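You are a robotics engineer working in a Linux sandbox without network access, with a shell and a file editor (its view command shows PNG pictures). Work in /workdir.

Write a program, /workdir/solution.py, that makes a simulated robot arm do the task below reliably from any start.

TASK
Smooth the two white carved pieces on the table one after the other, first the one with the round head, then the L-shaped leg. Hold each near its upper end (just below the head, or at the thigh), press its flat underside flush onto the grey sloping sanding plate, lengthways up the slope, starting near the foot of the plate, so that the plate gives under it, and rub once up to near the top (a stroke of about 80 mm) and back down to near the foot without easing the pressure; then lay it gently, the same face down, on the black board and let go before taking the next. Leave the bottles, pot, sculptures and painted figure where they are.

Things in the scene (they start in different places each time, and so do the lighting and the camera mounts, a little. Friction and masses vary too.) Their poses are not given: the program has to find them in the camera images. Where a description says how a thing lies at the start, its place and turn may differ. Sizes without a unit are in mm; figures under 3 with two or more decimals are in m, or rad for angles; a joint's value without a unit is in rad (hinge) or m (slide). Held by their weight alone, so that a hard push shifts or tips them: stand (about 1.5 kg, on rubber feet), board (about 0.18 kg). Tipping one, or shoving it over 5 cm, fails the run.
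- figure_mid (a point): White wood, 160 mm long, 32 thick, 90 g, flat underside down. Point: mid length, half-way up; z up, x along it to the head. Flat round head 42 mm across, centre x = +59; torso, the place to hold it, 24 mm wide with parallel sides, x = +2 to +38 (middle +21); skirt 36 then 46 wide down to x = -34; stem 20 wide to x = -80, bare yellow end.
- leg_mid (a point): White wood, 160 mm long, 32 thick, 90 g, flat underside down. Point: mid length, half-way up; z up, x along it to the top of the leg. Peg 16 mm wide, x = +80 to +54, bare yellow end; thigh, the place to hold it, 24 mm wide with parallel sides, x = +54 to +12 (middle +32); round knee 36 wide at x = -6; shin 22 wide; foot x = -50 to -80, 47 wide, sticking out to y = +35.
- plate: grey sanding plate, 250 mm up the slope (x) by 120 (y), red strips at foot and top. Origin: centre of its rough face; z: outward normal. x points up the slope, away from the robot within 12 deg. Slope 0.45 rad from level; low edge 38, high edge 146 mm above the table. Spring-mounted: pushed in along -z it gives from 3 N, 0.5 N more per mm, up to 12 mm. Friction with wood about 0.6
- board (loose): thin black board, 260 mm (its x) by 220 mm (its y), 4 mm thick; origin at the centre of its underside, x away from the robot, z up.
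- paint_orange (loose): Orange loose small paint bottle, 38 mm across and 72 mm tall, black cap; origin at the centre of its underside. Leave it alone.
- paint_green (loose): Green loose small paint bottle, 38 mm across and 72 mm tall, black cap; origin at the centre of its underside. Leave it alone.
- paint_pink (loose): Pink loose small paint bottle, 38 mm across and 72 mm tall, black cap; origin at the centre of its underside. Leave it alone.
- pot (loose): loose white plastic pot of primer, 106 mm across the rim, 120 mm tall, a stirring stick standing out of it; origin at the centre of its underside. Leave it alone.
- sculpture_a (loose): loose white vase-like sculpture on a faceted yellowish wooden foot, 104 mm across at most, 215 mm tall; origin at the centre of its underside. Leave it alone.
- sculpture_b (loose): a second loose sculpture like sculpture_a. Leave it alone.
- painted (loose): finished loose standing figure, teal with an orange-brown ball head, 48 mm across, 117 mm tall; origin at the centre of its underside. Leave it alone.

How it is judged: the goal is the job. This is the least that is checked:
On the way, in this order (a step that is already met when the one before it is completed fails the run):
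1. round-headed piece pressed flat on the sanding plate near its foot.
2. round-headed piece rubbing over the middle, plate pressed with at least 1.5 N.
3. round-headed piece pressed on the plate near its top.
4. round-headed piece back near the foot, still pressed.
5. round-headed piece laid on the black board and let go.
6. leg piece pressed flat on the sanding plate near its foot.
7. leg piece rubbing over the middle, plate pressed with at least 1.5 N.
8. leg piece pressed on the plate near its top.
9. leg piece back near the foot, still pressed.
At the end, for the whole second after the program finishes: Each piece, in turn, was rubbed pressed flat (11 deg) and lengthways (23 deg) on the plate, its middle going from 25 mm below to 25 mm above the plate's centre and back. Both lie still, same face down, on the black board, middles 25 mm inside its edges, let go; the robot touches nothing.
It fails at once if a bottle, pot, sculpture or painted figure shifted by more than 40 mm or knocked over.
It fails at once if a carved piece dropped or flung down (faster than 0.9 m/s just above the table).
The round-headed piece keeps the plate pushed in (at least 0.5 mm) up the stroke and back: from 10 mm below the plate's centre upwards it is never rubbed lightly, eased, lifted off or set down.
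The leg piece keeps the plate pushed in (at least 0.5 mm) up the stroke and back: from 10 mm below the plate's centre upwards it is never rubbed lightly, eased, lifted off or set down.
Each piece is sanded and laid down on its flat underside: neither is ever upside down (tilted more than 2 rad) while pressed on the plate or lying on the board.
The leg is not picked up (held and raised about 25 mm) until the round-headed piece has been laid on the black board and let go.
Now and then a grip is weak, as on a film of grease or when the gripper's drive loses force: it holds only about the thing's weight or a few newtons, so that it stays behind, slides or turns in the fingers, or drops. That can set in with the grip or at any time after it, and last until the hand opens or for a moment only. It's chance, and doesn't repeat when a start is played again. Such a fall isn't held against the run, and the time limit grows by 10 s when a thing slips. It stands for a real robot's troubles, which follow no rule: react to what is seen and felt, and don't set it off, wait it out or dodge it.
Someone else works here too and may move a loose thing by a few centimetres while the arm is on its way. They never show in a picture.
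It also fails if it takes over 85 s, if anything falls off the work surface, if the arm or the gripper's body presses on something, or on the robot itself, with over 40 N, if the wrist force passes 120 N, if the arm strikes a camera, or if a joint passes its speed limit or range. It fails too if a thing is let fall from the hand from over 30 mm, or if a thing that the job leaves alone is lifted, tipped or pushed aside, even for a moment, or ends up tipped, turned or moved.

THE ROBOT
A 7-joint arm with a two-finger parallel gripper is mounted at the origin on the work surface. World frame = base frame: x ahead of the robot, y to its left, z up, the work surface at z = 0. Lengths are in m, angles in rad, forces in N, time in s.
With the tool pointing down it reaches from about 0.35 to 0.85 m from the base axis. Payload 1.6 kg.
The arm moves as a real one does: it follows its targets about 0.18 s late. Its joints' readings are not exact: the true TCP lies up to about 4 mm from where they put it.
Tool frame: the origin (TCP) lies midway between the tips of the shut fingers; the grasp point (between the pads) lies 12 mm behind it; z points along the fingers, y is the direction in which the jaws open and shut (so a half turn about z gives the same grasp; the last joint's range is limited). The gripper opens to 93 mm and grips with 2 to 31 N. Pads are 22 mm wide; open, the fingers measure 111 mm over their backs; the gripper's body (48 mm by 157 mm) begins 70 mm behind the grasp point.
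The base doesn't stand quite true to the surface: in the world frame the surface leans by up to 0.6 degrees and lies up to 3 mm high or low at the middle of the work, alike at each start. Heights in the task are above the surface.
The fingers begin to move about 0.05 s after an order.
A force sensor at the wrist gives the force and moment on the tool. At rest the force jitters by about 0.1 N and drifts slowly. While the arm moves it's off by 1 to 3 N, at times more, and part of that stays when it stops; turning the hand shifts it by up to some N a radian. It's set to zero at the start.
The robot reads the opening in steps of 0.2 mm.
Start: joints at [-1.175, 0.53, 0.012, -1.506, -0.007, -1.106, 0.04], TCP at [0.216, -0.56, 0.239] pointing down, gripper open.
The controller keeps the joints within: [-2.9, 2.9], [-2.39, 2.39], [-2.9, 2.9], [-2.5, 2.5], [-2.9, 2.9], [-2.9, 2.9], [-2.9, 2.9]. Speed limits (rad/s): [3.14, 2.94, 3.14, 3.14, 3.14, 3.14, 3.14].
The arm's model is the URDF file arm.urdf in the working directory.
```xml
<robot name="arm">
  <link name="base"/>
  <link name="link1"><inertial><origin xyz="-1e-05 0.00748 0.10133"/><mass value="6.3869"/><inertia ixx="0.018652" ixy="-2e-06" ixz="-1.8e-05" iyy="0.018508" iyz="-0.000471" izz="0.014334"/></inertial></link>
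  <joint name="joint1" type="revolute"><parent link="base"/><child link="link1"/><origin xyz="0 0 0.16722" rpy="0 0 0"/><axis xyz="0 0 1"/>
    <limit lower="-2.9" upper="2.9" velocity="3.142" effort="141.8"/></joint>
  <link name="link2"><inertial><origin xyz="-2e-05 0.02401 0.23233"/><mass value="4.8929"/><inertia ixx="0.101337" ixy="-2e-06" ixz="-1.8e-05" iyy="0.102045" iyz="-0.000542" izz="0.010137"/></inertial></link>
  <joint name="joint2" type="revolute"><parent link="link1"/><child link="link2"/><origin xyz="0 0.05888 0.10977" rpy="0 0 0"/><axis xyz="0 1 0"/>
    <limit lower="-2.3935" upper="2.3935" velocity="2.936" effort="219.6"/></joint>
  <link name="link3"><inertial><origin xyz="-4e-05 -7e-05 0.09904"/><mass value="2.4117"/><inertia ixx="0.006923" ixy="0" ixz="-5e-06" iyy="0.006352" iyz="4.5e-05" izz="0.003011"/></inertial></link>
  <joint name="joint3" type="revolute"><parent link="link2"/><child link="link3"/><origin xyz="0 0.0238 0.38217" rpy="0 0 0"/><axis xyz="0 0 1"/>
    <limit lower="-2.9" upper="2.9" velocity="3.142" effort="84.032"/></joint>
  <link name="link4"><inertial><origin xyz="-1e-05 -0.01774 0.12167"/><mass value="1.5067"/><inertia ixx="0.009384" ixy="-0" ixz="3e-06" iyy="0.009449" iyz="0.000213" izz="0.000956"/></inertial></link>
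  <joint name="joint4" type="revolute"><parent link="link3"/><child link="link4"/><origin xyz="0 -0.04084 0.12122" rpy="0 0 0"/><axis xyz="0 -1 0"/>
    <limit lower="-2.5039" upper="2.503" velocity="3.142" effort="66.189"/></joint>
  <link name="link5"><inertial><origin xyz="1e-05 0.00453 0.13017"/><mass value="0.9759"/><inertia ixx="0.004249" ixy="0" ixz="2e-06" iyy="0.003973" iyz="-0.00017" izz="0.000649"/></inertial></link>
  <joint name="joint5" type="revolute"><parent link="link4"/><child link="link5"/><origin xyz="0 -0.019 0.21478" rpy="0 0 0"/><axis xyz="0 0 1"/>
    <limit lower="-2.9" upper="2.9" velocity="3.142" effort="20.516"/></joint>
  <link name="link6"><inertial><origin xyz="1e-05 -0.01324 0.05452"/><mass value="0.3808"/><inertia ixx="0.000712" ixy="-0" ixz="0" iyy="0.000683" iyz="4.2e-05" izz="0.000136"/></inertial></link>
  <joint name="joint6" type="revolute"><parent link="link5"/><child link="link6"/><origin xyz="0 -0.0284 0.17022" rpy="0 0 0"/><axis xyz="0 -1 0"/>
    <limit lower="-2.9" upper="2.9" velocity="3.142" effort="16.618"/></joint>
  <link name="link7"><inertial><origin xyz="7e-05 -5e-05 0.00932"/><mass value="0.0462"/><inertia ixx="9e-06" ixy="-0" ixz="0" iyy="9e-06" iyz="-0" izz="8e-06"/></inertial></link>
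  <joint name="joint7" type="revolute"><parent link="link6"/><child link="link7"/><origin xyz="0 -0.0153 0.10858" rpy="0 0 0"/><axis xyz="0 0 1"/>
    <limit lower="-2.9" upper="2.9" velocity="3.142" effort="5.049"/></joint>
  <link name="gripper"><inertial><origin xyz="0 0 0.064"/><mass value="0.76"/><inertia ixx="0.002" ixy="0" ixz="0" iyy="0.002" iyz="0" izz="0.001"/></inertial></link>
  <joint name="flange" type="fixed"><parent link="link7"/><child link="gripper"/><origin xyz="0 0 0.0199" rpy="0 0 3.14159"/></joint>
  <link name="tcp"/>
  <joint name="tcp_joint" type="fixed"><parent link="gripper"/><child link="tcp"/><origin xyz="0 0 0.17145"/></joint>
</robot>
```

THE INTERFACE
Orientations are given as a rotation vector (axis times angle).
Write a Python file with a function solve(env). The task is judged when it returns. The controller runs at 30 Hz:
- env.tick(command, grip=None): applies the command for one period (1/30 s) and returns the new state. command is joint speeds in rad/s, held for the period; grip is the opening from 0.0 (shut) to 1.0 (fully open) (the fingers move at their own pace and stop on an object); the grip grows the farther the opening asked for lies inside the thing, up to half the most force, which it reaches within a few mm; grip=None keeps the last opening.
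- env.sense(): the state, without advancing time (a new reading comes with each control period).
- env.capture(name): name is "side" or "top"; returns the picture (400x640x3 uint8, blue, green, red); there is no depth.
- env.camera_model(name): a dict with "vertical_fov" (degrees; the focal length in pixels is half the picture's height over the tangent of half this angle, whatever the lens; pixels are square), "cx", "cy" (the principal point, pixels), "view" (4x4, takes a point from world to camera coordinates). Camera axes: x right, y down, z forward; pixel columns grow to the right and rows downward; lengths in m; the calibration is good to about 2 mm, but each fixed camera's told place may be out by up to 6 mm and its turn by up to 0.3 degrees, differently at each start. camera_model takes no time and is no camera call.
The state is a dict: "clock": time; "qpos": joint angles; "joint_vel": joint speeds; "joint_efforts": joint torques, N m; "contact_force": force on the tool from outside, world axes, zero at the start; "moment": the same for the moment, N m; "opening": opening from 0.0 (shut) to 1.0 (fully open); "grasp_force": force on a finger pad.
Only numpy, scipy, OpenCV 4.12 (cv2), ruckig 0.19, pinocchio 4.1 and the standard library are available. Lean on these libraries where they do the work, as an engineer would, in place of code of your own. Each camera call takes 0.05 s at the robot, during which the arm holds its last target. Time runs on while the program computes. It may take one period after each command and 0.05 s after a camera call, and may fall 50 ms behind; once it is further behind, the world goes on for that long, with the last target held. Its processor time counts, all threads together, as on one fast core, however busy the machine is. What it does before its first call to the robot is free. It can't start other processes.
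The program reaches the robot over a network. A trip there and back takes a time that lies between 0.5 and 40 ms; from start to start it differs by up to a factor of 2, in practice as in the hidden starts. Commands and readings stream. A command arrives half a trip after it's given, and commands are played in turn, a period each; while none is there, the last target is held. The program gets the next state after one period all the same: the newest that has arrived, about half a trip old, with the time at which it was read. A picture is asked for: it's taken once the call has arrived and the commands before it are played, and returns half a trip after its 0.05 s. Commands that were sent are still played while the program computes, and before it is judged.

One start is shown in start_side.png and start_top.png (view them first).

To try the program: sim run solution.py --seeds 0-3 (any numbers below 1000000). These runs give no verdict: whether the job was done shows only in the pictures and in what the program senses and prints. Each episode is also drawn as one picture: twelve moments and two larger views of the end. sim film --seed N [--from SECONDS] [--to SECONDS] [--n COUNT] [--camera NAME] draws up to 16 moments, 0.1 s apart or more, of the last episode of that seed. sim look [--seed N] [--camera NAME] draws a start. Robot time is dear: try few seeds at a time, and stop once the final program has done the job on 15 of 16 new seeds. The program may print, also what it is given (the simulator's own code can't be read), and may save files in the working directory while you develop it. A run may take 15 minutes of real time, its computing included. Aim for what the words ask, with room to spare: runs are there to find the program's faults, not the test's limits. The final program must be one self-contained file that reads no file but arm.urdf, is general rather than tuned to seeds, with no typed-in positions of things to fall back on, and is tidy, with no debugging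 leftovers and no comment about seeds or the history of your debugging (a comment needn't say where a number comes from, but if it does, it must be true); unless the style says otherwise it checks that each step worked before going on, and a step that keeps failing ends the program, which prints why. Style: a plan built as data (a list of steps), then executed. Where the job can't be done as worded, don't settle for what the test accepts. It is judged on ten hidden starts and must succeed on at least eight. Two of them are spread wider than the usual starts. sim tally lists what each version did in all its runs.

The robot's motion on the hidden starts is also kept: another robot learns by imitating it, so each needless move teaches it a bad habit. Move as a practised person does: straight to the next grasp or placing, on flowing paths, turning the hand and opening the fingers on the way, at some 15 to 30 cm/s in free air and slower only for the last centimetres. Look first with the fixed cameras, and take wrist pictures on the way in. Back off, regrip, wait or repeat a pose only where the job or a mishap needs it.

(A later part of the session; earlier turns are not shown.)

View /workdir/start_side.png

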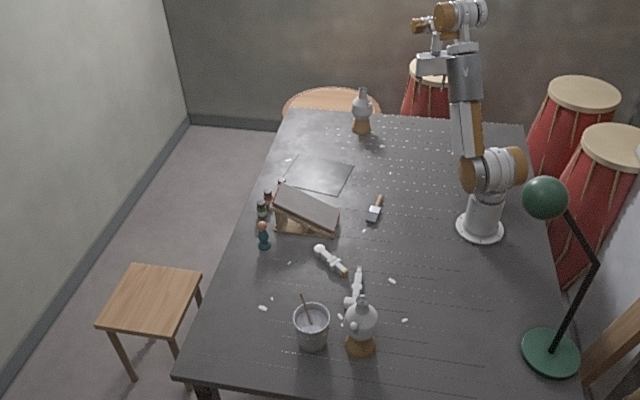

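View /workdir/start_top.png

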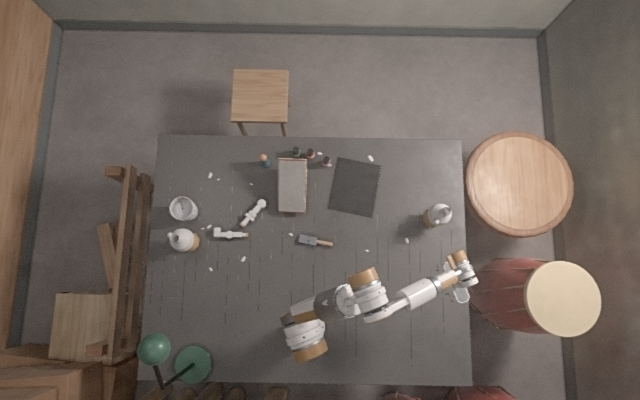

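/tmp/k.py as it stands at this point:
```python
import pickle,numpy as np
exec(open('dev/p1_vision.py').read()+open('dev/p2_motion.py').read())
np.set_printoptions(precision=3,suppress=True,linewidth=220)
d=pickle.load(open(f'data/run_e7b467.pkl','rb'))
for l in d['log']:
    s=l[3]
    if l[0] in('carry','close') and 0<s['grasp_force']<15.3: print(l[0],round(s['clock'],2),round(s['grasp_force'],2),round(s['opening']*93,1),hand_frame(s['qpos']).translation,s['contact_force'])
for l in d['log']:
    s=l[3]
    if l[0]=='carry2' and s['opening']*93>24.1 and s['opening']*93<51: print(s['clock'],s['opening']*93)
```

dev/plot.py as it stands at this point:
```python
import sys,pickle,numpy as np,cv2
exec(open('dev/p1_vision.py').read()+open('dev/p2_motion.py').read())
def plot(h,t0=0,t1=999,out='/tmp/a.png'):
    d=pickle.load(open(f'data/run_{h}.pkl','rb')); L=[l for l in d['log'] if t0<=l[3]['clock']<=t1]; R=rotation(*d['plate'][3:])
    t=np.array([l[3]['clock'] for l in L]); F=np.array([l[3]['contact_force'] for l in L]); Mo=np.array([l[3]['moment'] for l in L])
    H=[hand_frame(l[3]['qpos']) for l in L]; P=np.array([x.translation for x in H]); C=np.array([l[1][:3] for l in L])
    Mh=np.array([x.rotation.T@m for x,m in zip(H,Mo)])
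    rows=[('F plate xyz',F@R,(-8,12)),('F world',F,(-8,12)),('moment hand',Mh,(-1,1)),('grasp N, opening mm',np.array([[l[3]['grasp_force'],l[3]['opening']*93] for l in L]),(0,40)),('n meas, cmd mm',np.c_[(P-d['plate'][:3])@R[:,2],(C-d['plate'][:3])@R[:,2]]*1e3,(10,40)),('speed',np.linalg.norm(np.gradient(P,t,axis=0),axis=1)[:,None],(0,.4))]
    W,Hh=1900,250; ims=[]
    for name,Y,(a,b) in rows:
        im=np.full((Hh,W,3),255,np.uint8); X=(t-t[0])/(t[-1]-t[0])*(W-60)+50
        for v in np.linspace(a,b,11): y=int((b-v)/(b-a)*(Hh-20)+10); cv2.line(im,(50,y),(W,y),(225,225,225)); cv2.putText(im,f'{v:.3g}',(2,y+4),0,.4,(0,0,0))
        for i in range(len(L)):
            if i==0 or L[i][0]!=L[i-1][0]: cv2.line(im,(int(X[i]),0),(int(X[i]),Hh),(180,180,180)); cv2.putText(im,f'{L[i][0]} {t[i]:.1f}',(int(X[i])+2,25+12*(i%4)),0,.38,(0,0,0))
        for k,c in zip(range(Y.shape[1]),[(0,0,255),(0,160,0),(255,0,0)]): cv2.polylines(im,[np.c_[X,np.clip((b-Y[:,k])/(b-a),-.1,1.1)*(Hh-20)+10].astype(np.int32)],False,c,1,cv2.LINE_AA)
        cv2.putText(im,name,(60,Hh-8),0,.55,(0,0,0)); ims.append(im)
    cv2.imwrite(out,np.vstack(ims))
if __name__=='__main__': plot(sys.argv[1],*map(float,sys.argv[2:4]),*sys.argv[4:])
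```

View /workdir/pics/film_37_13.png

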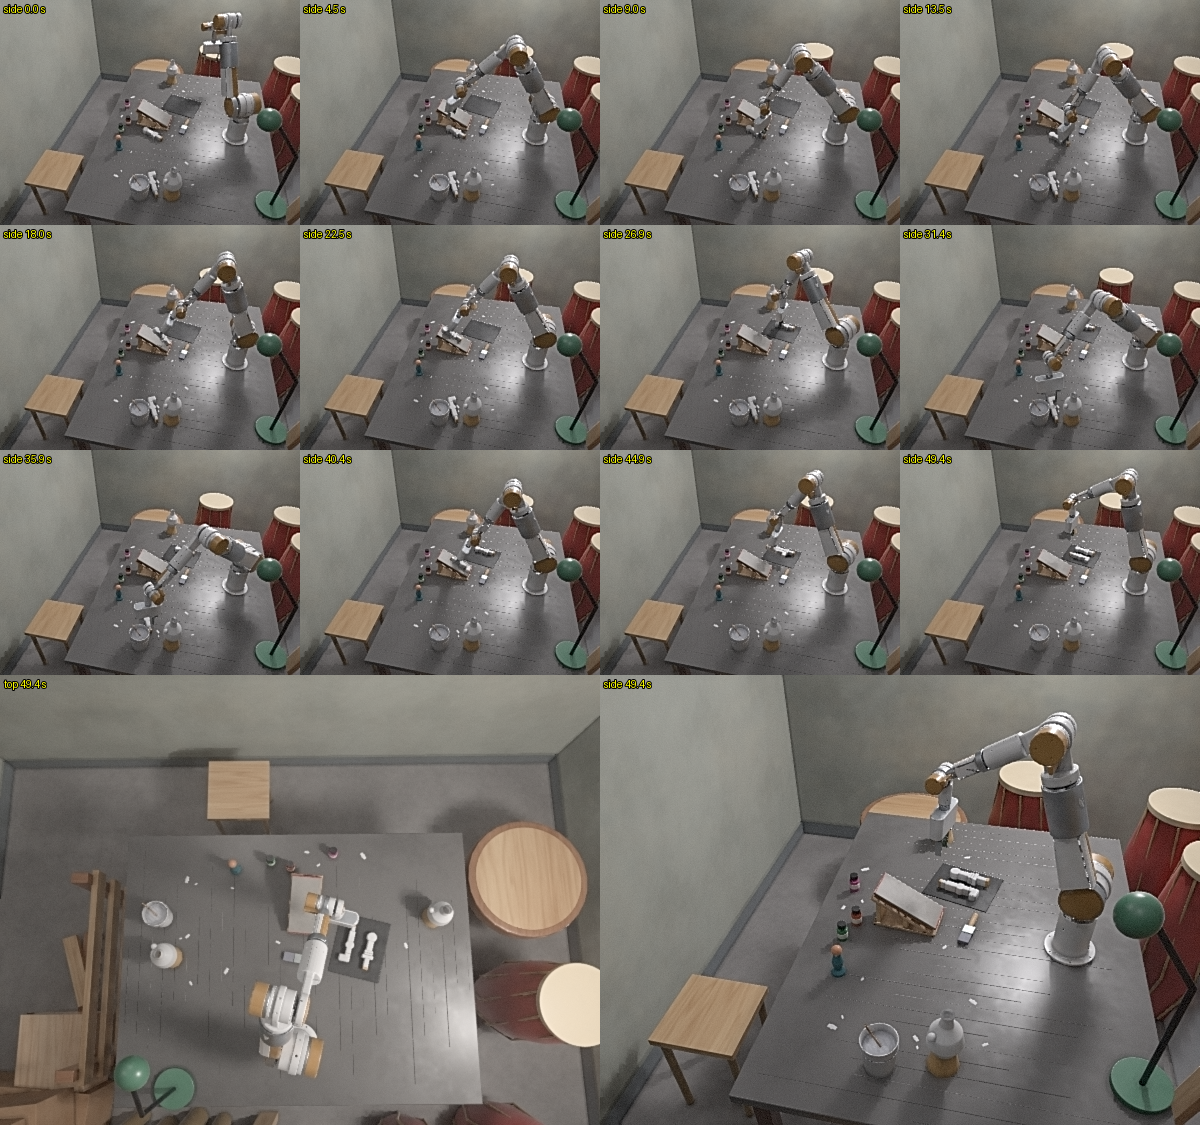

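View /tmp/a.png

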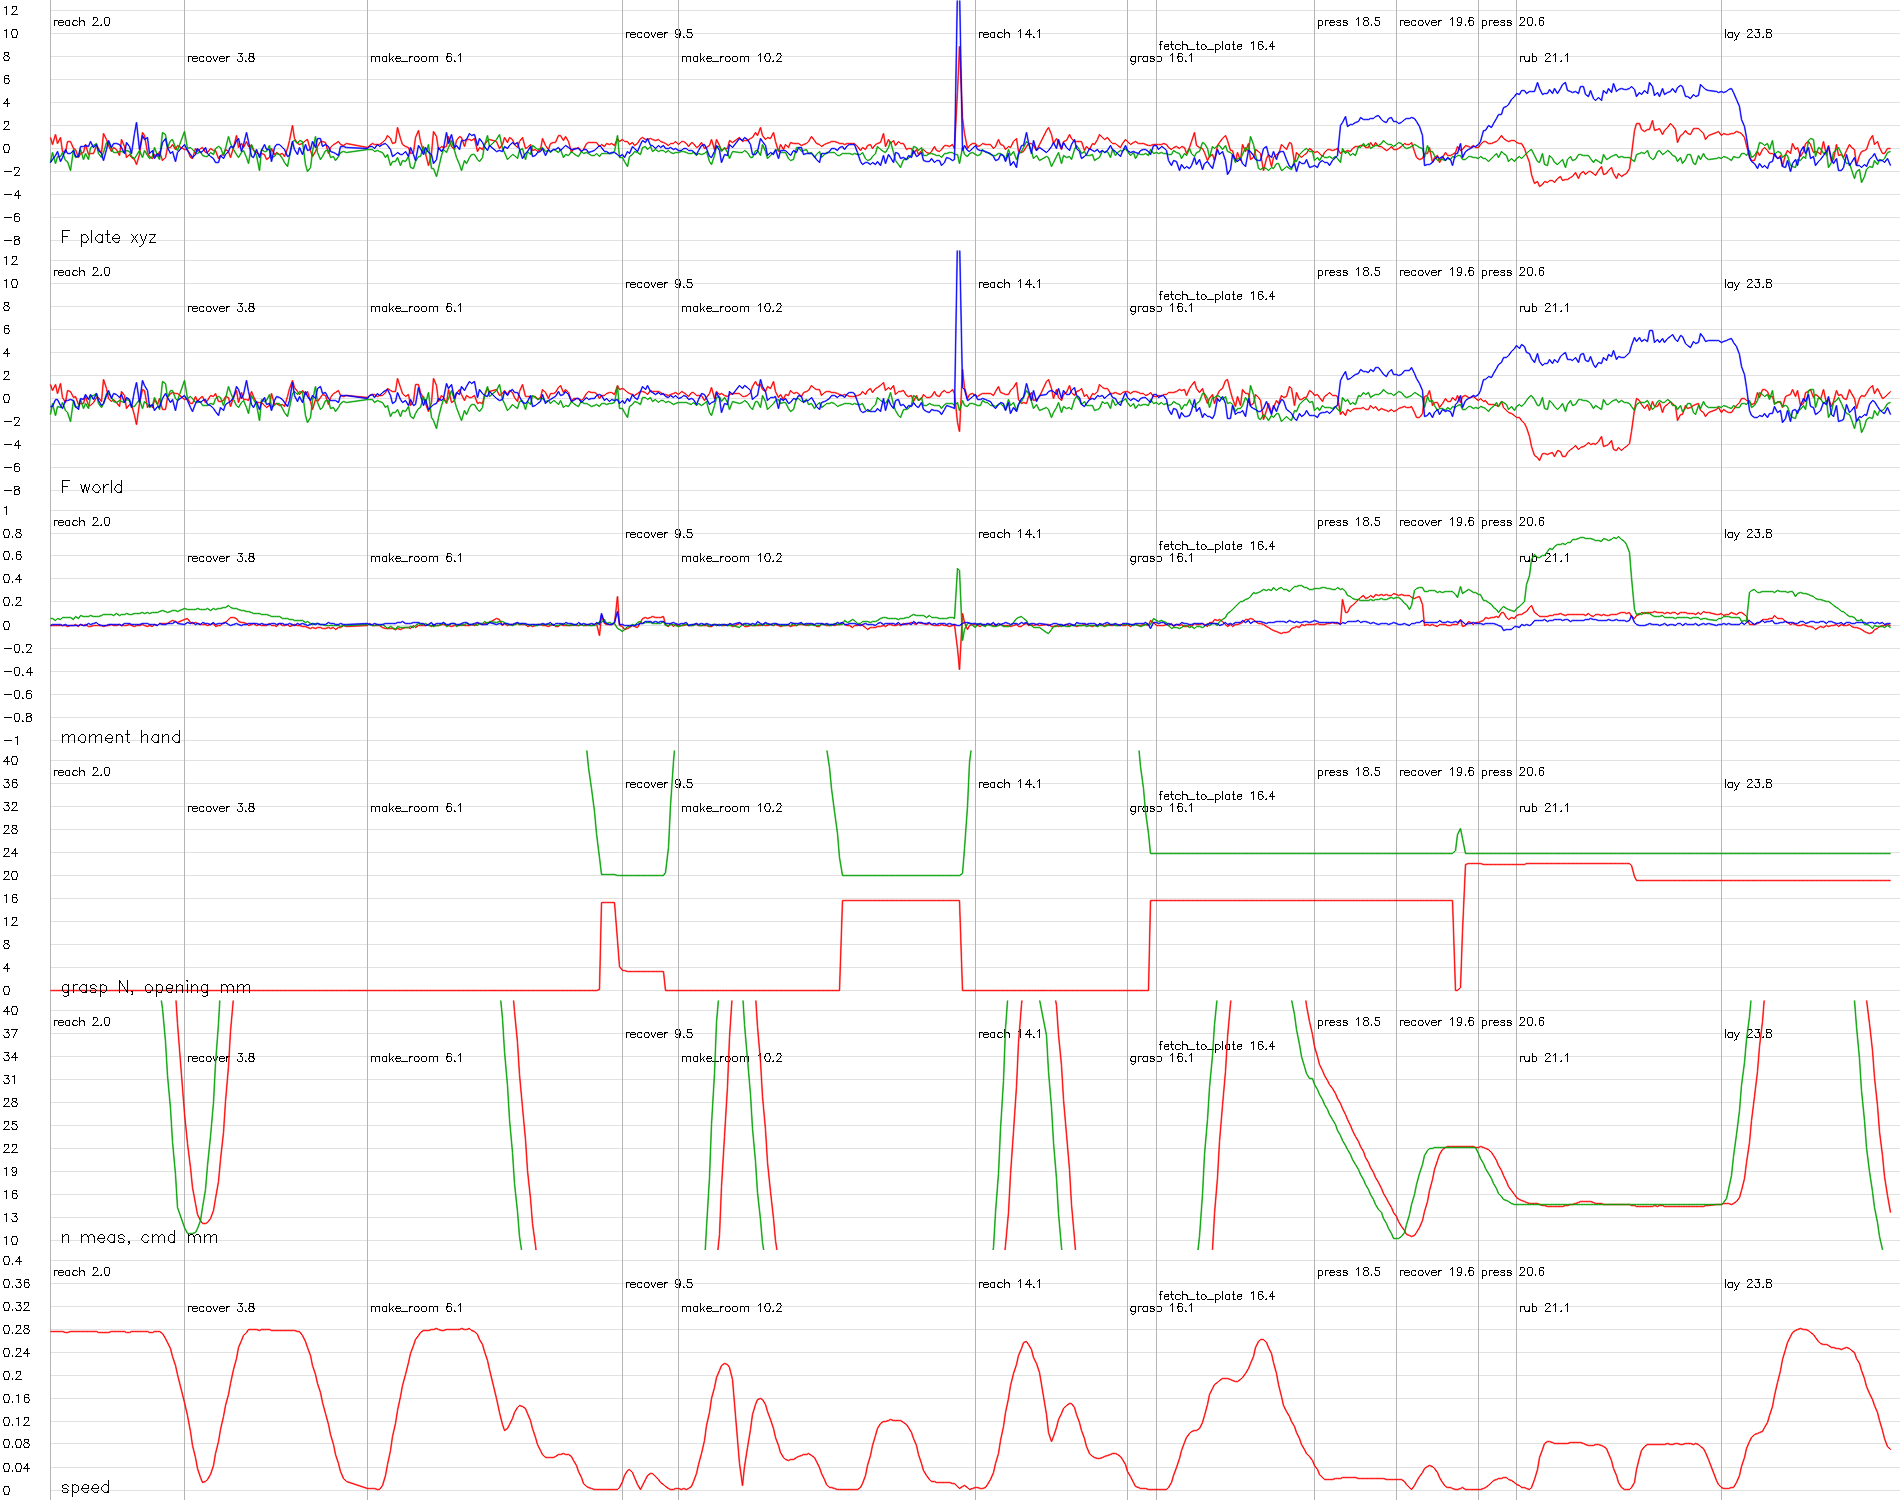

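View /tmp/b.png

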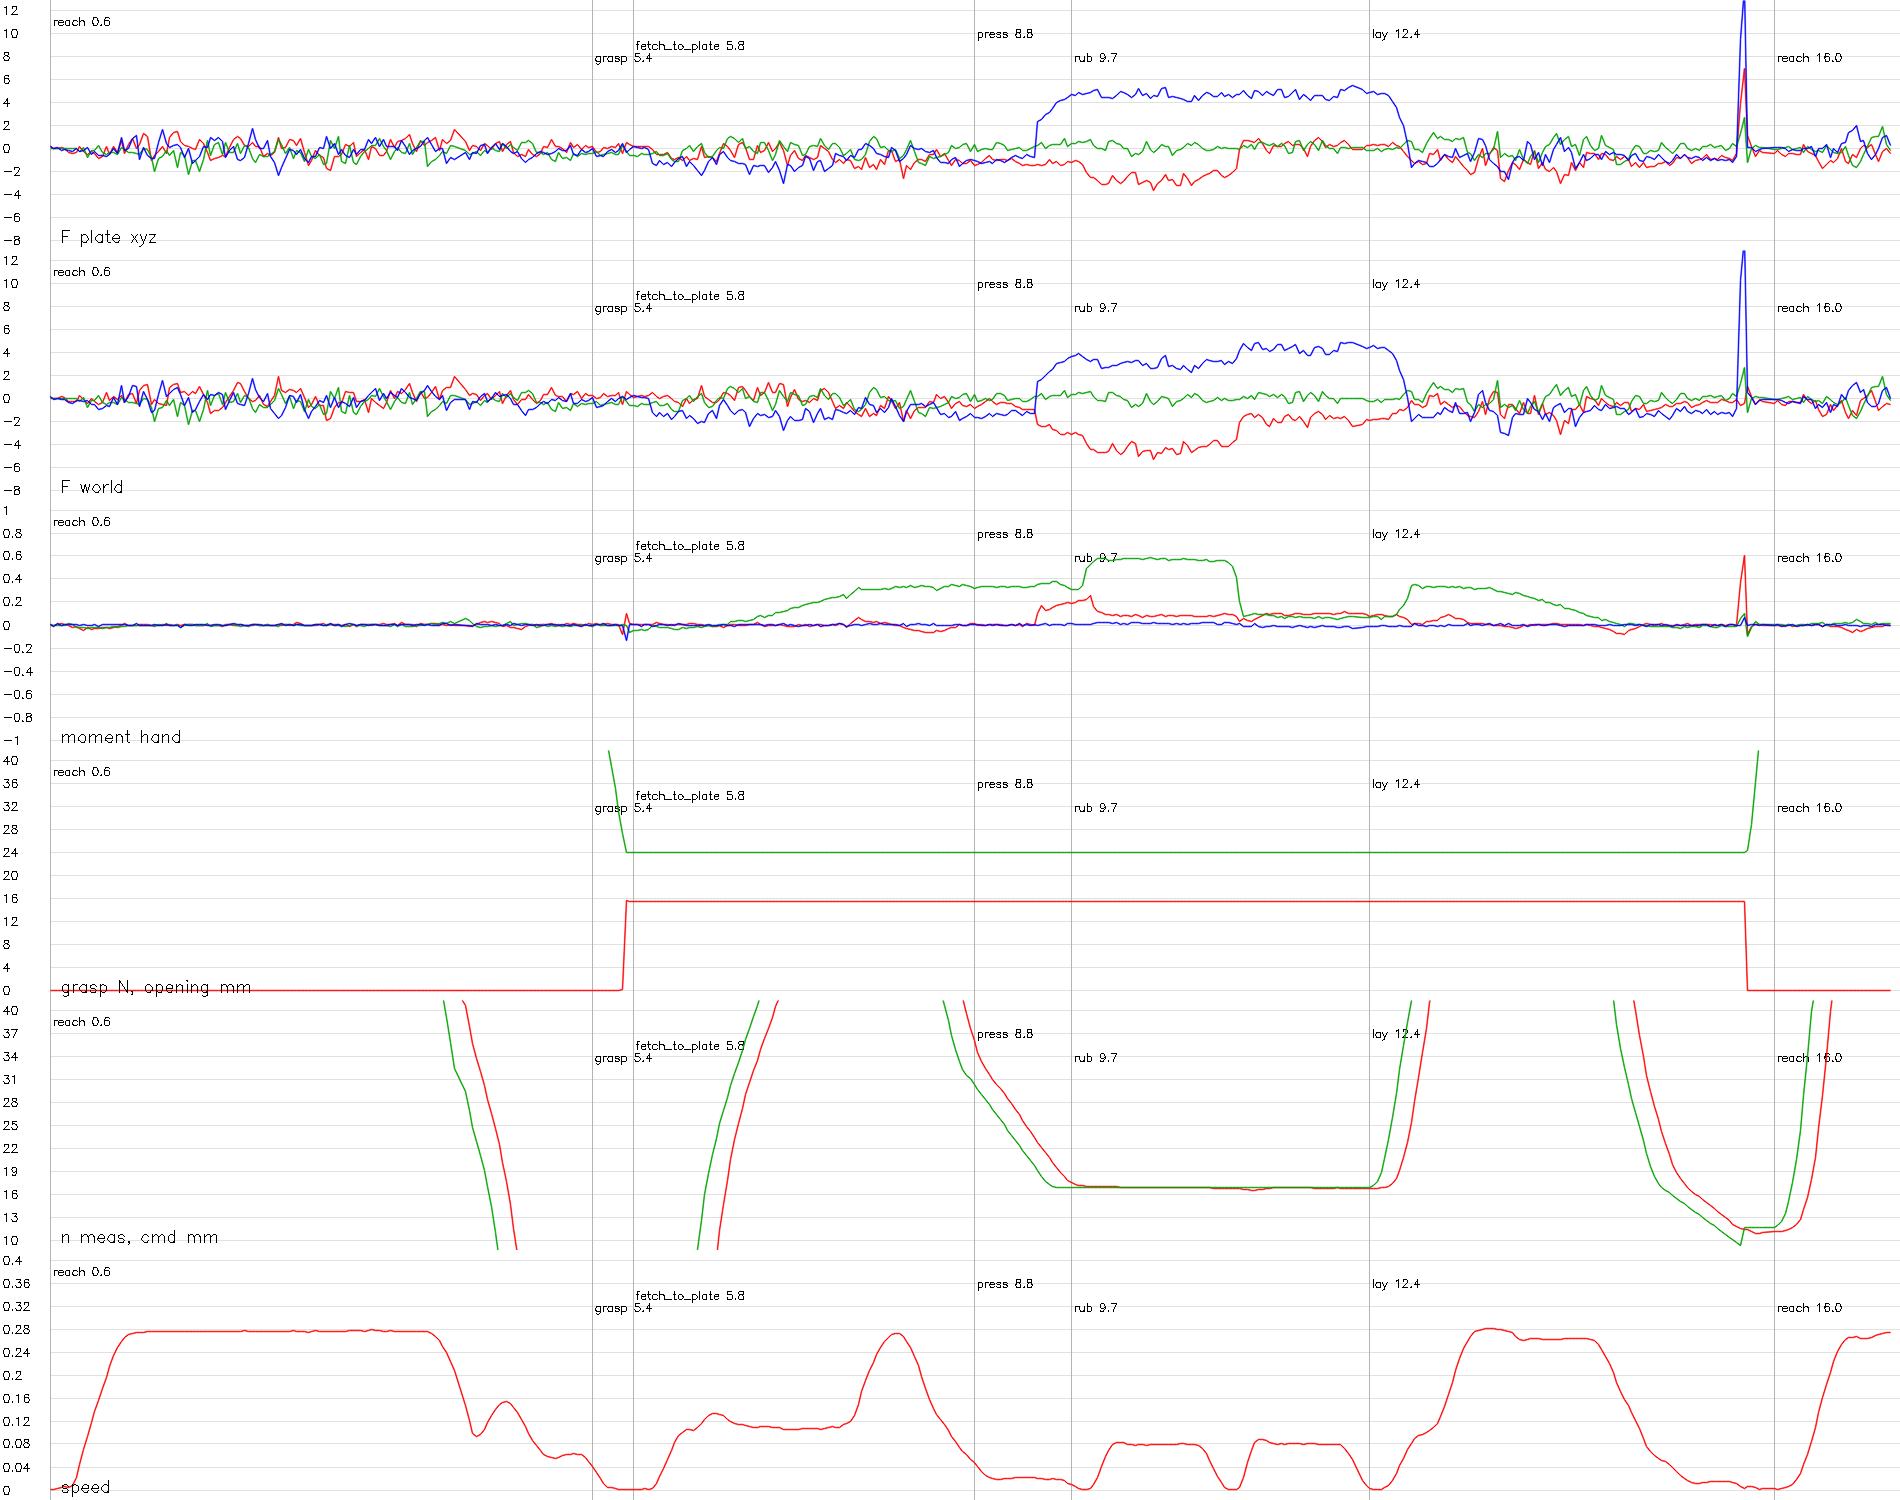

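```bash
cd /workdir; cat > /tmp/n.py <<'E'
import pickle,numpy as np,sys
exec(open('dev/p1_vision.py').read()+open('dev/p2_motion.py').read())
np.set_printoptions(precision=2,suppress=True,linewidth=220)
def cam(d,n):
    c=Camera(d[n+'_m']); c.matrix=d[n]; return c
ims=[]
for h in '6236c3 012205 e7b467 4c9dd9 bd7e48 c57a93'.split():
  d=pickle.load(open(f'data/run_{h}.pkl','rb'))
  if 'grips' not in d: continue
  c=cam(d,'side'); P=[p for p in d['pics'] if p[1]=='side' and p[0]=='carry']
  for (tag,_,im,s),g in zip(P[::2],d['grips']):
    if s['opening']<.2: continue
    G=Grip(g[0],SHAPES[g[0]].hold,g[3]); f=FINDERS[g[0]]; H=hand_frame(s['qpos']); r=pin.rpy.matrixToRpy(H.rotation); hand=np.r_[H.translation,r[2],-r[1]]
    clear=unhidden(c,s['qpos']); hide_bystanders(c,clear,d['scene'][2]); out=[]
    for phi in np.radians([0,10,20,30,45,60]):
        best=-1
        for dz in (-.004,0,.004):
            p=G.piece(hand+[0,0,dz,0,phi]); pts=to_world(p,at_height(f.cells,.014)); seen=c.sample(clear,pts)>.5
            best=max(best,np.corrcoef(c.sample(im[...,2].astype(np.float32),pts[seen]),f.brightness[seen])[0,1])
        out.append(best)
    print(h,g[0],np.array(out),seen.mean().round(2),hand[2:4])
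E
python3 /tmp/n.py
```

```text
e7b467 figure [0.47 0.42 0.49 0.66 0.71 0.07] 0.13 [0.11 1.15]
4c9dd9 figure [ 0.57  0.85  0.63  0.24  0.14 -0.19] 0.51 [ 0.12 -2.41]
4c9dd9 leg [ 0.1   0.76  0.3  -0.58  0.16  0.07] 0.41 [0.12 0.73]
bd7e48 figure [ 0.5   0.6   0.38  0.29  0.12 -0.1 ] 0.52 [ 0.12 -2.66]
```

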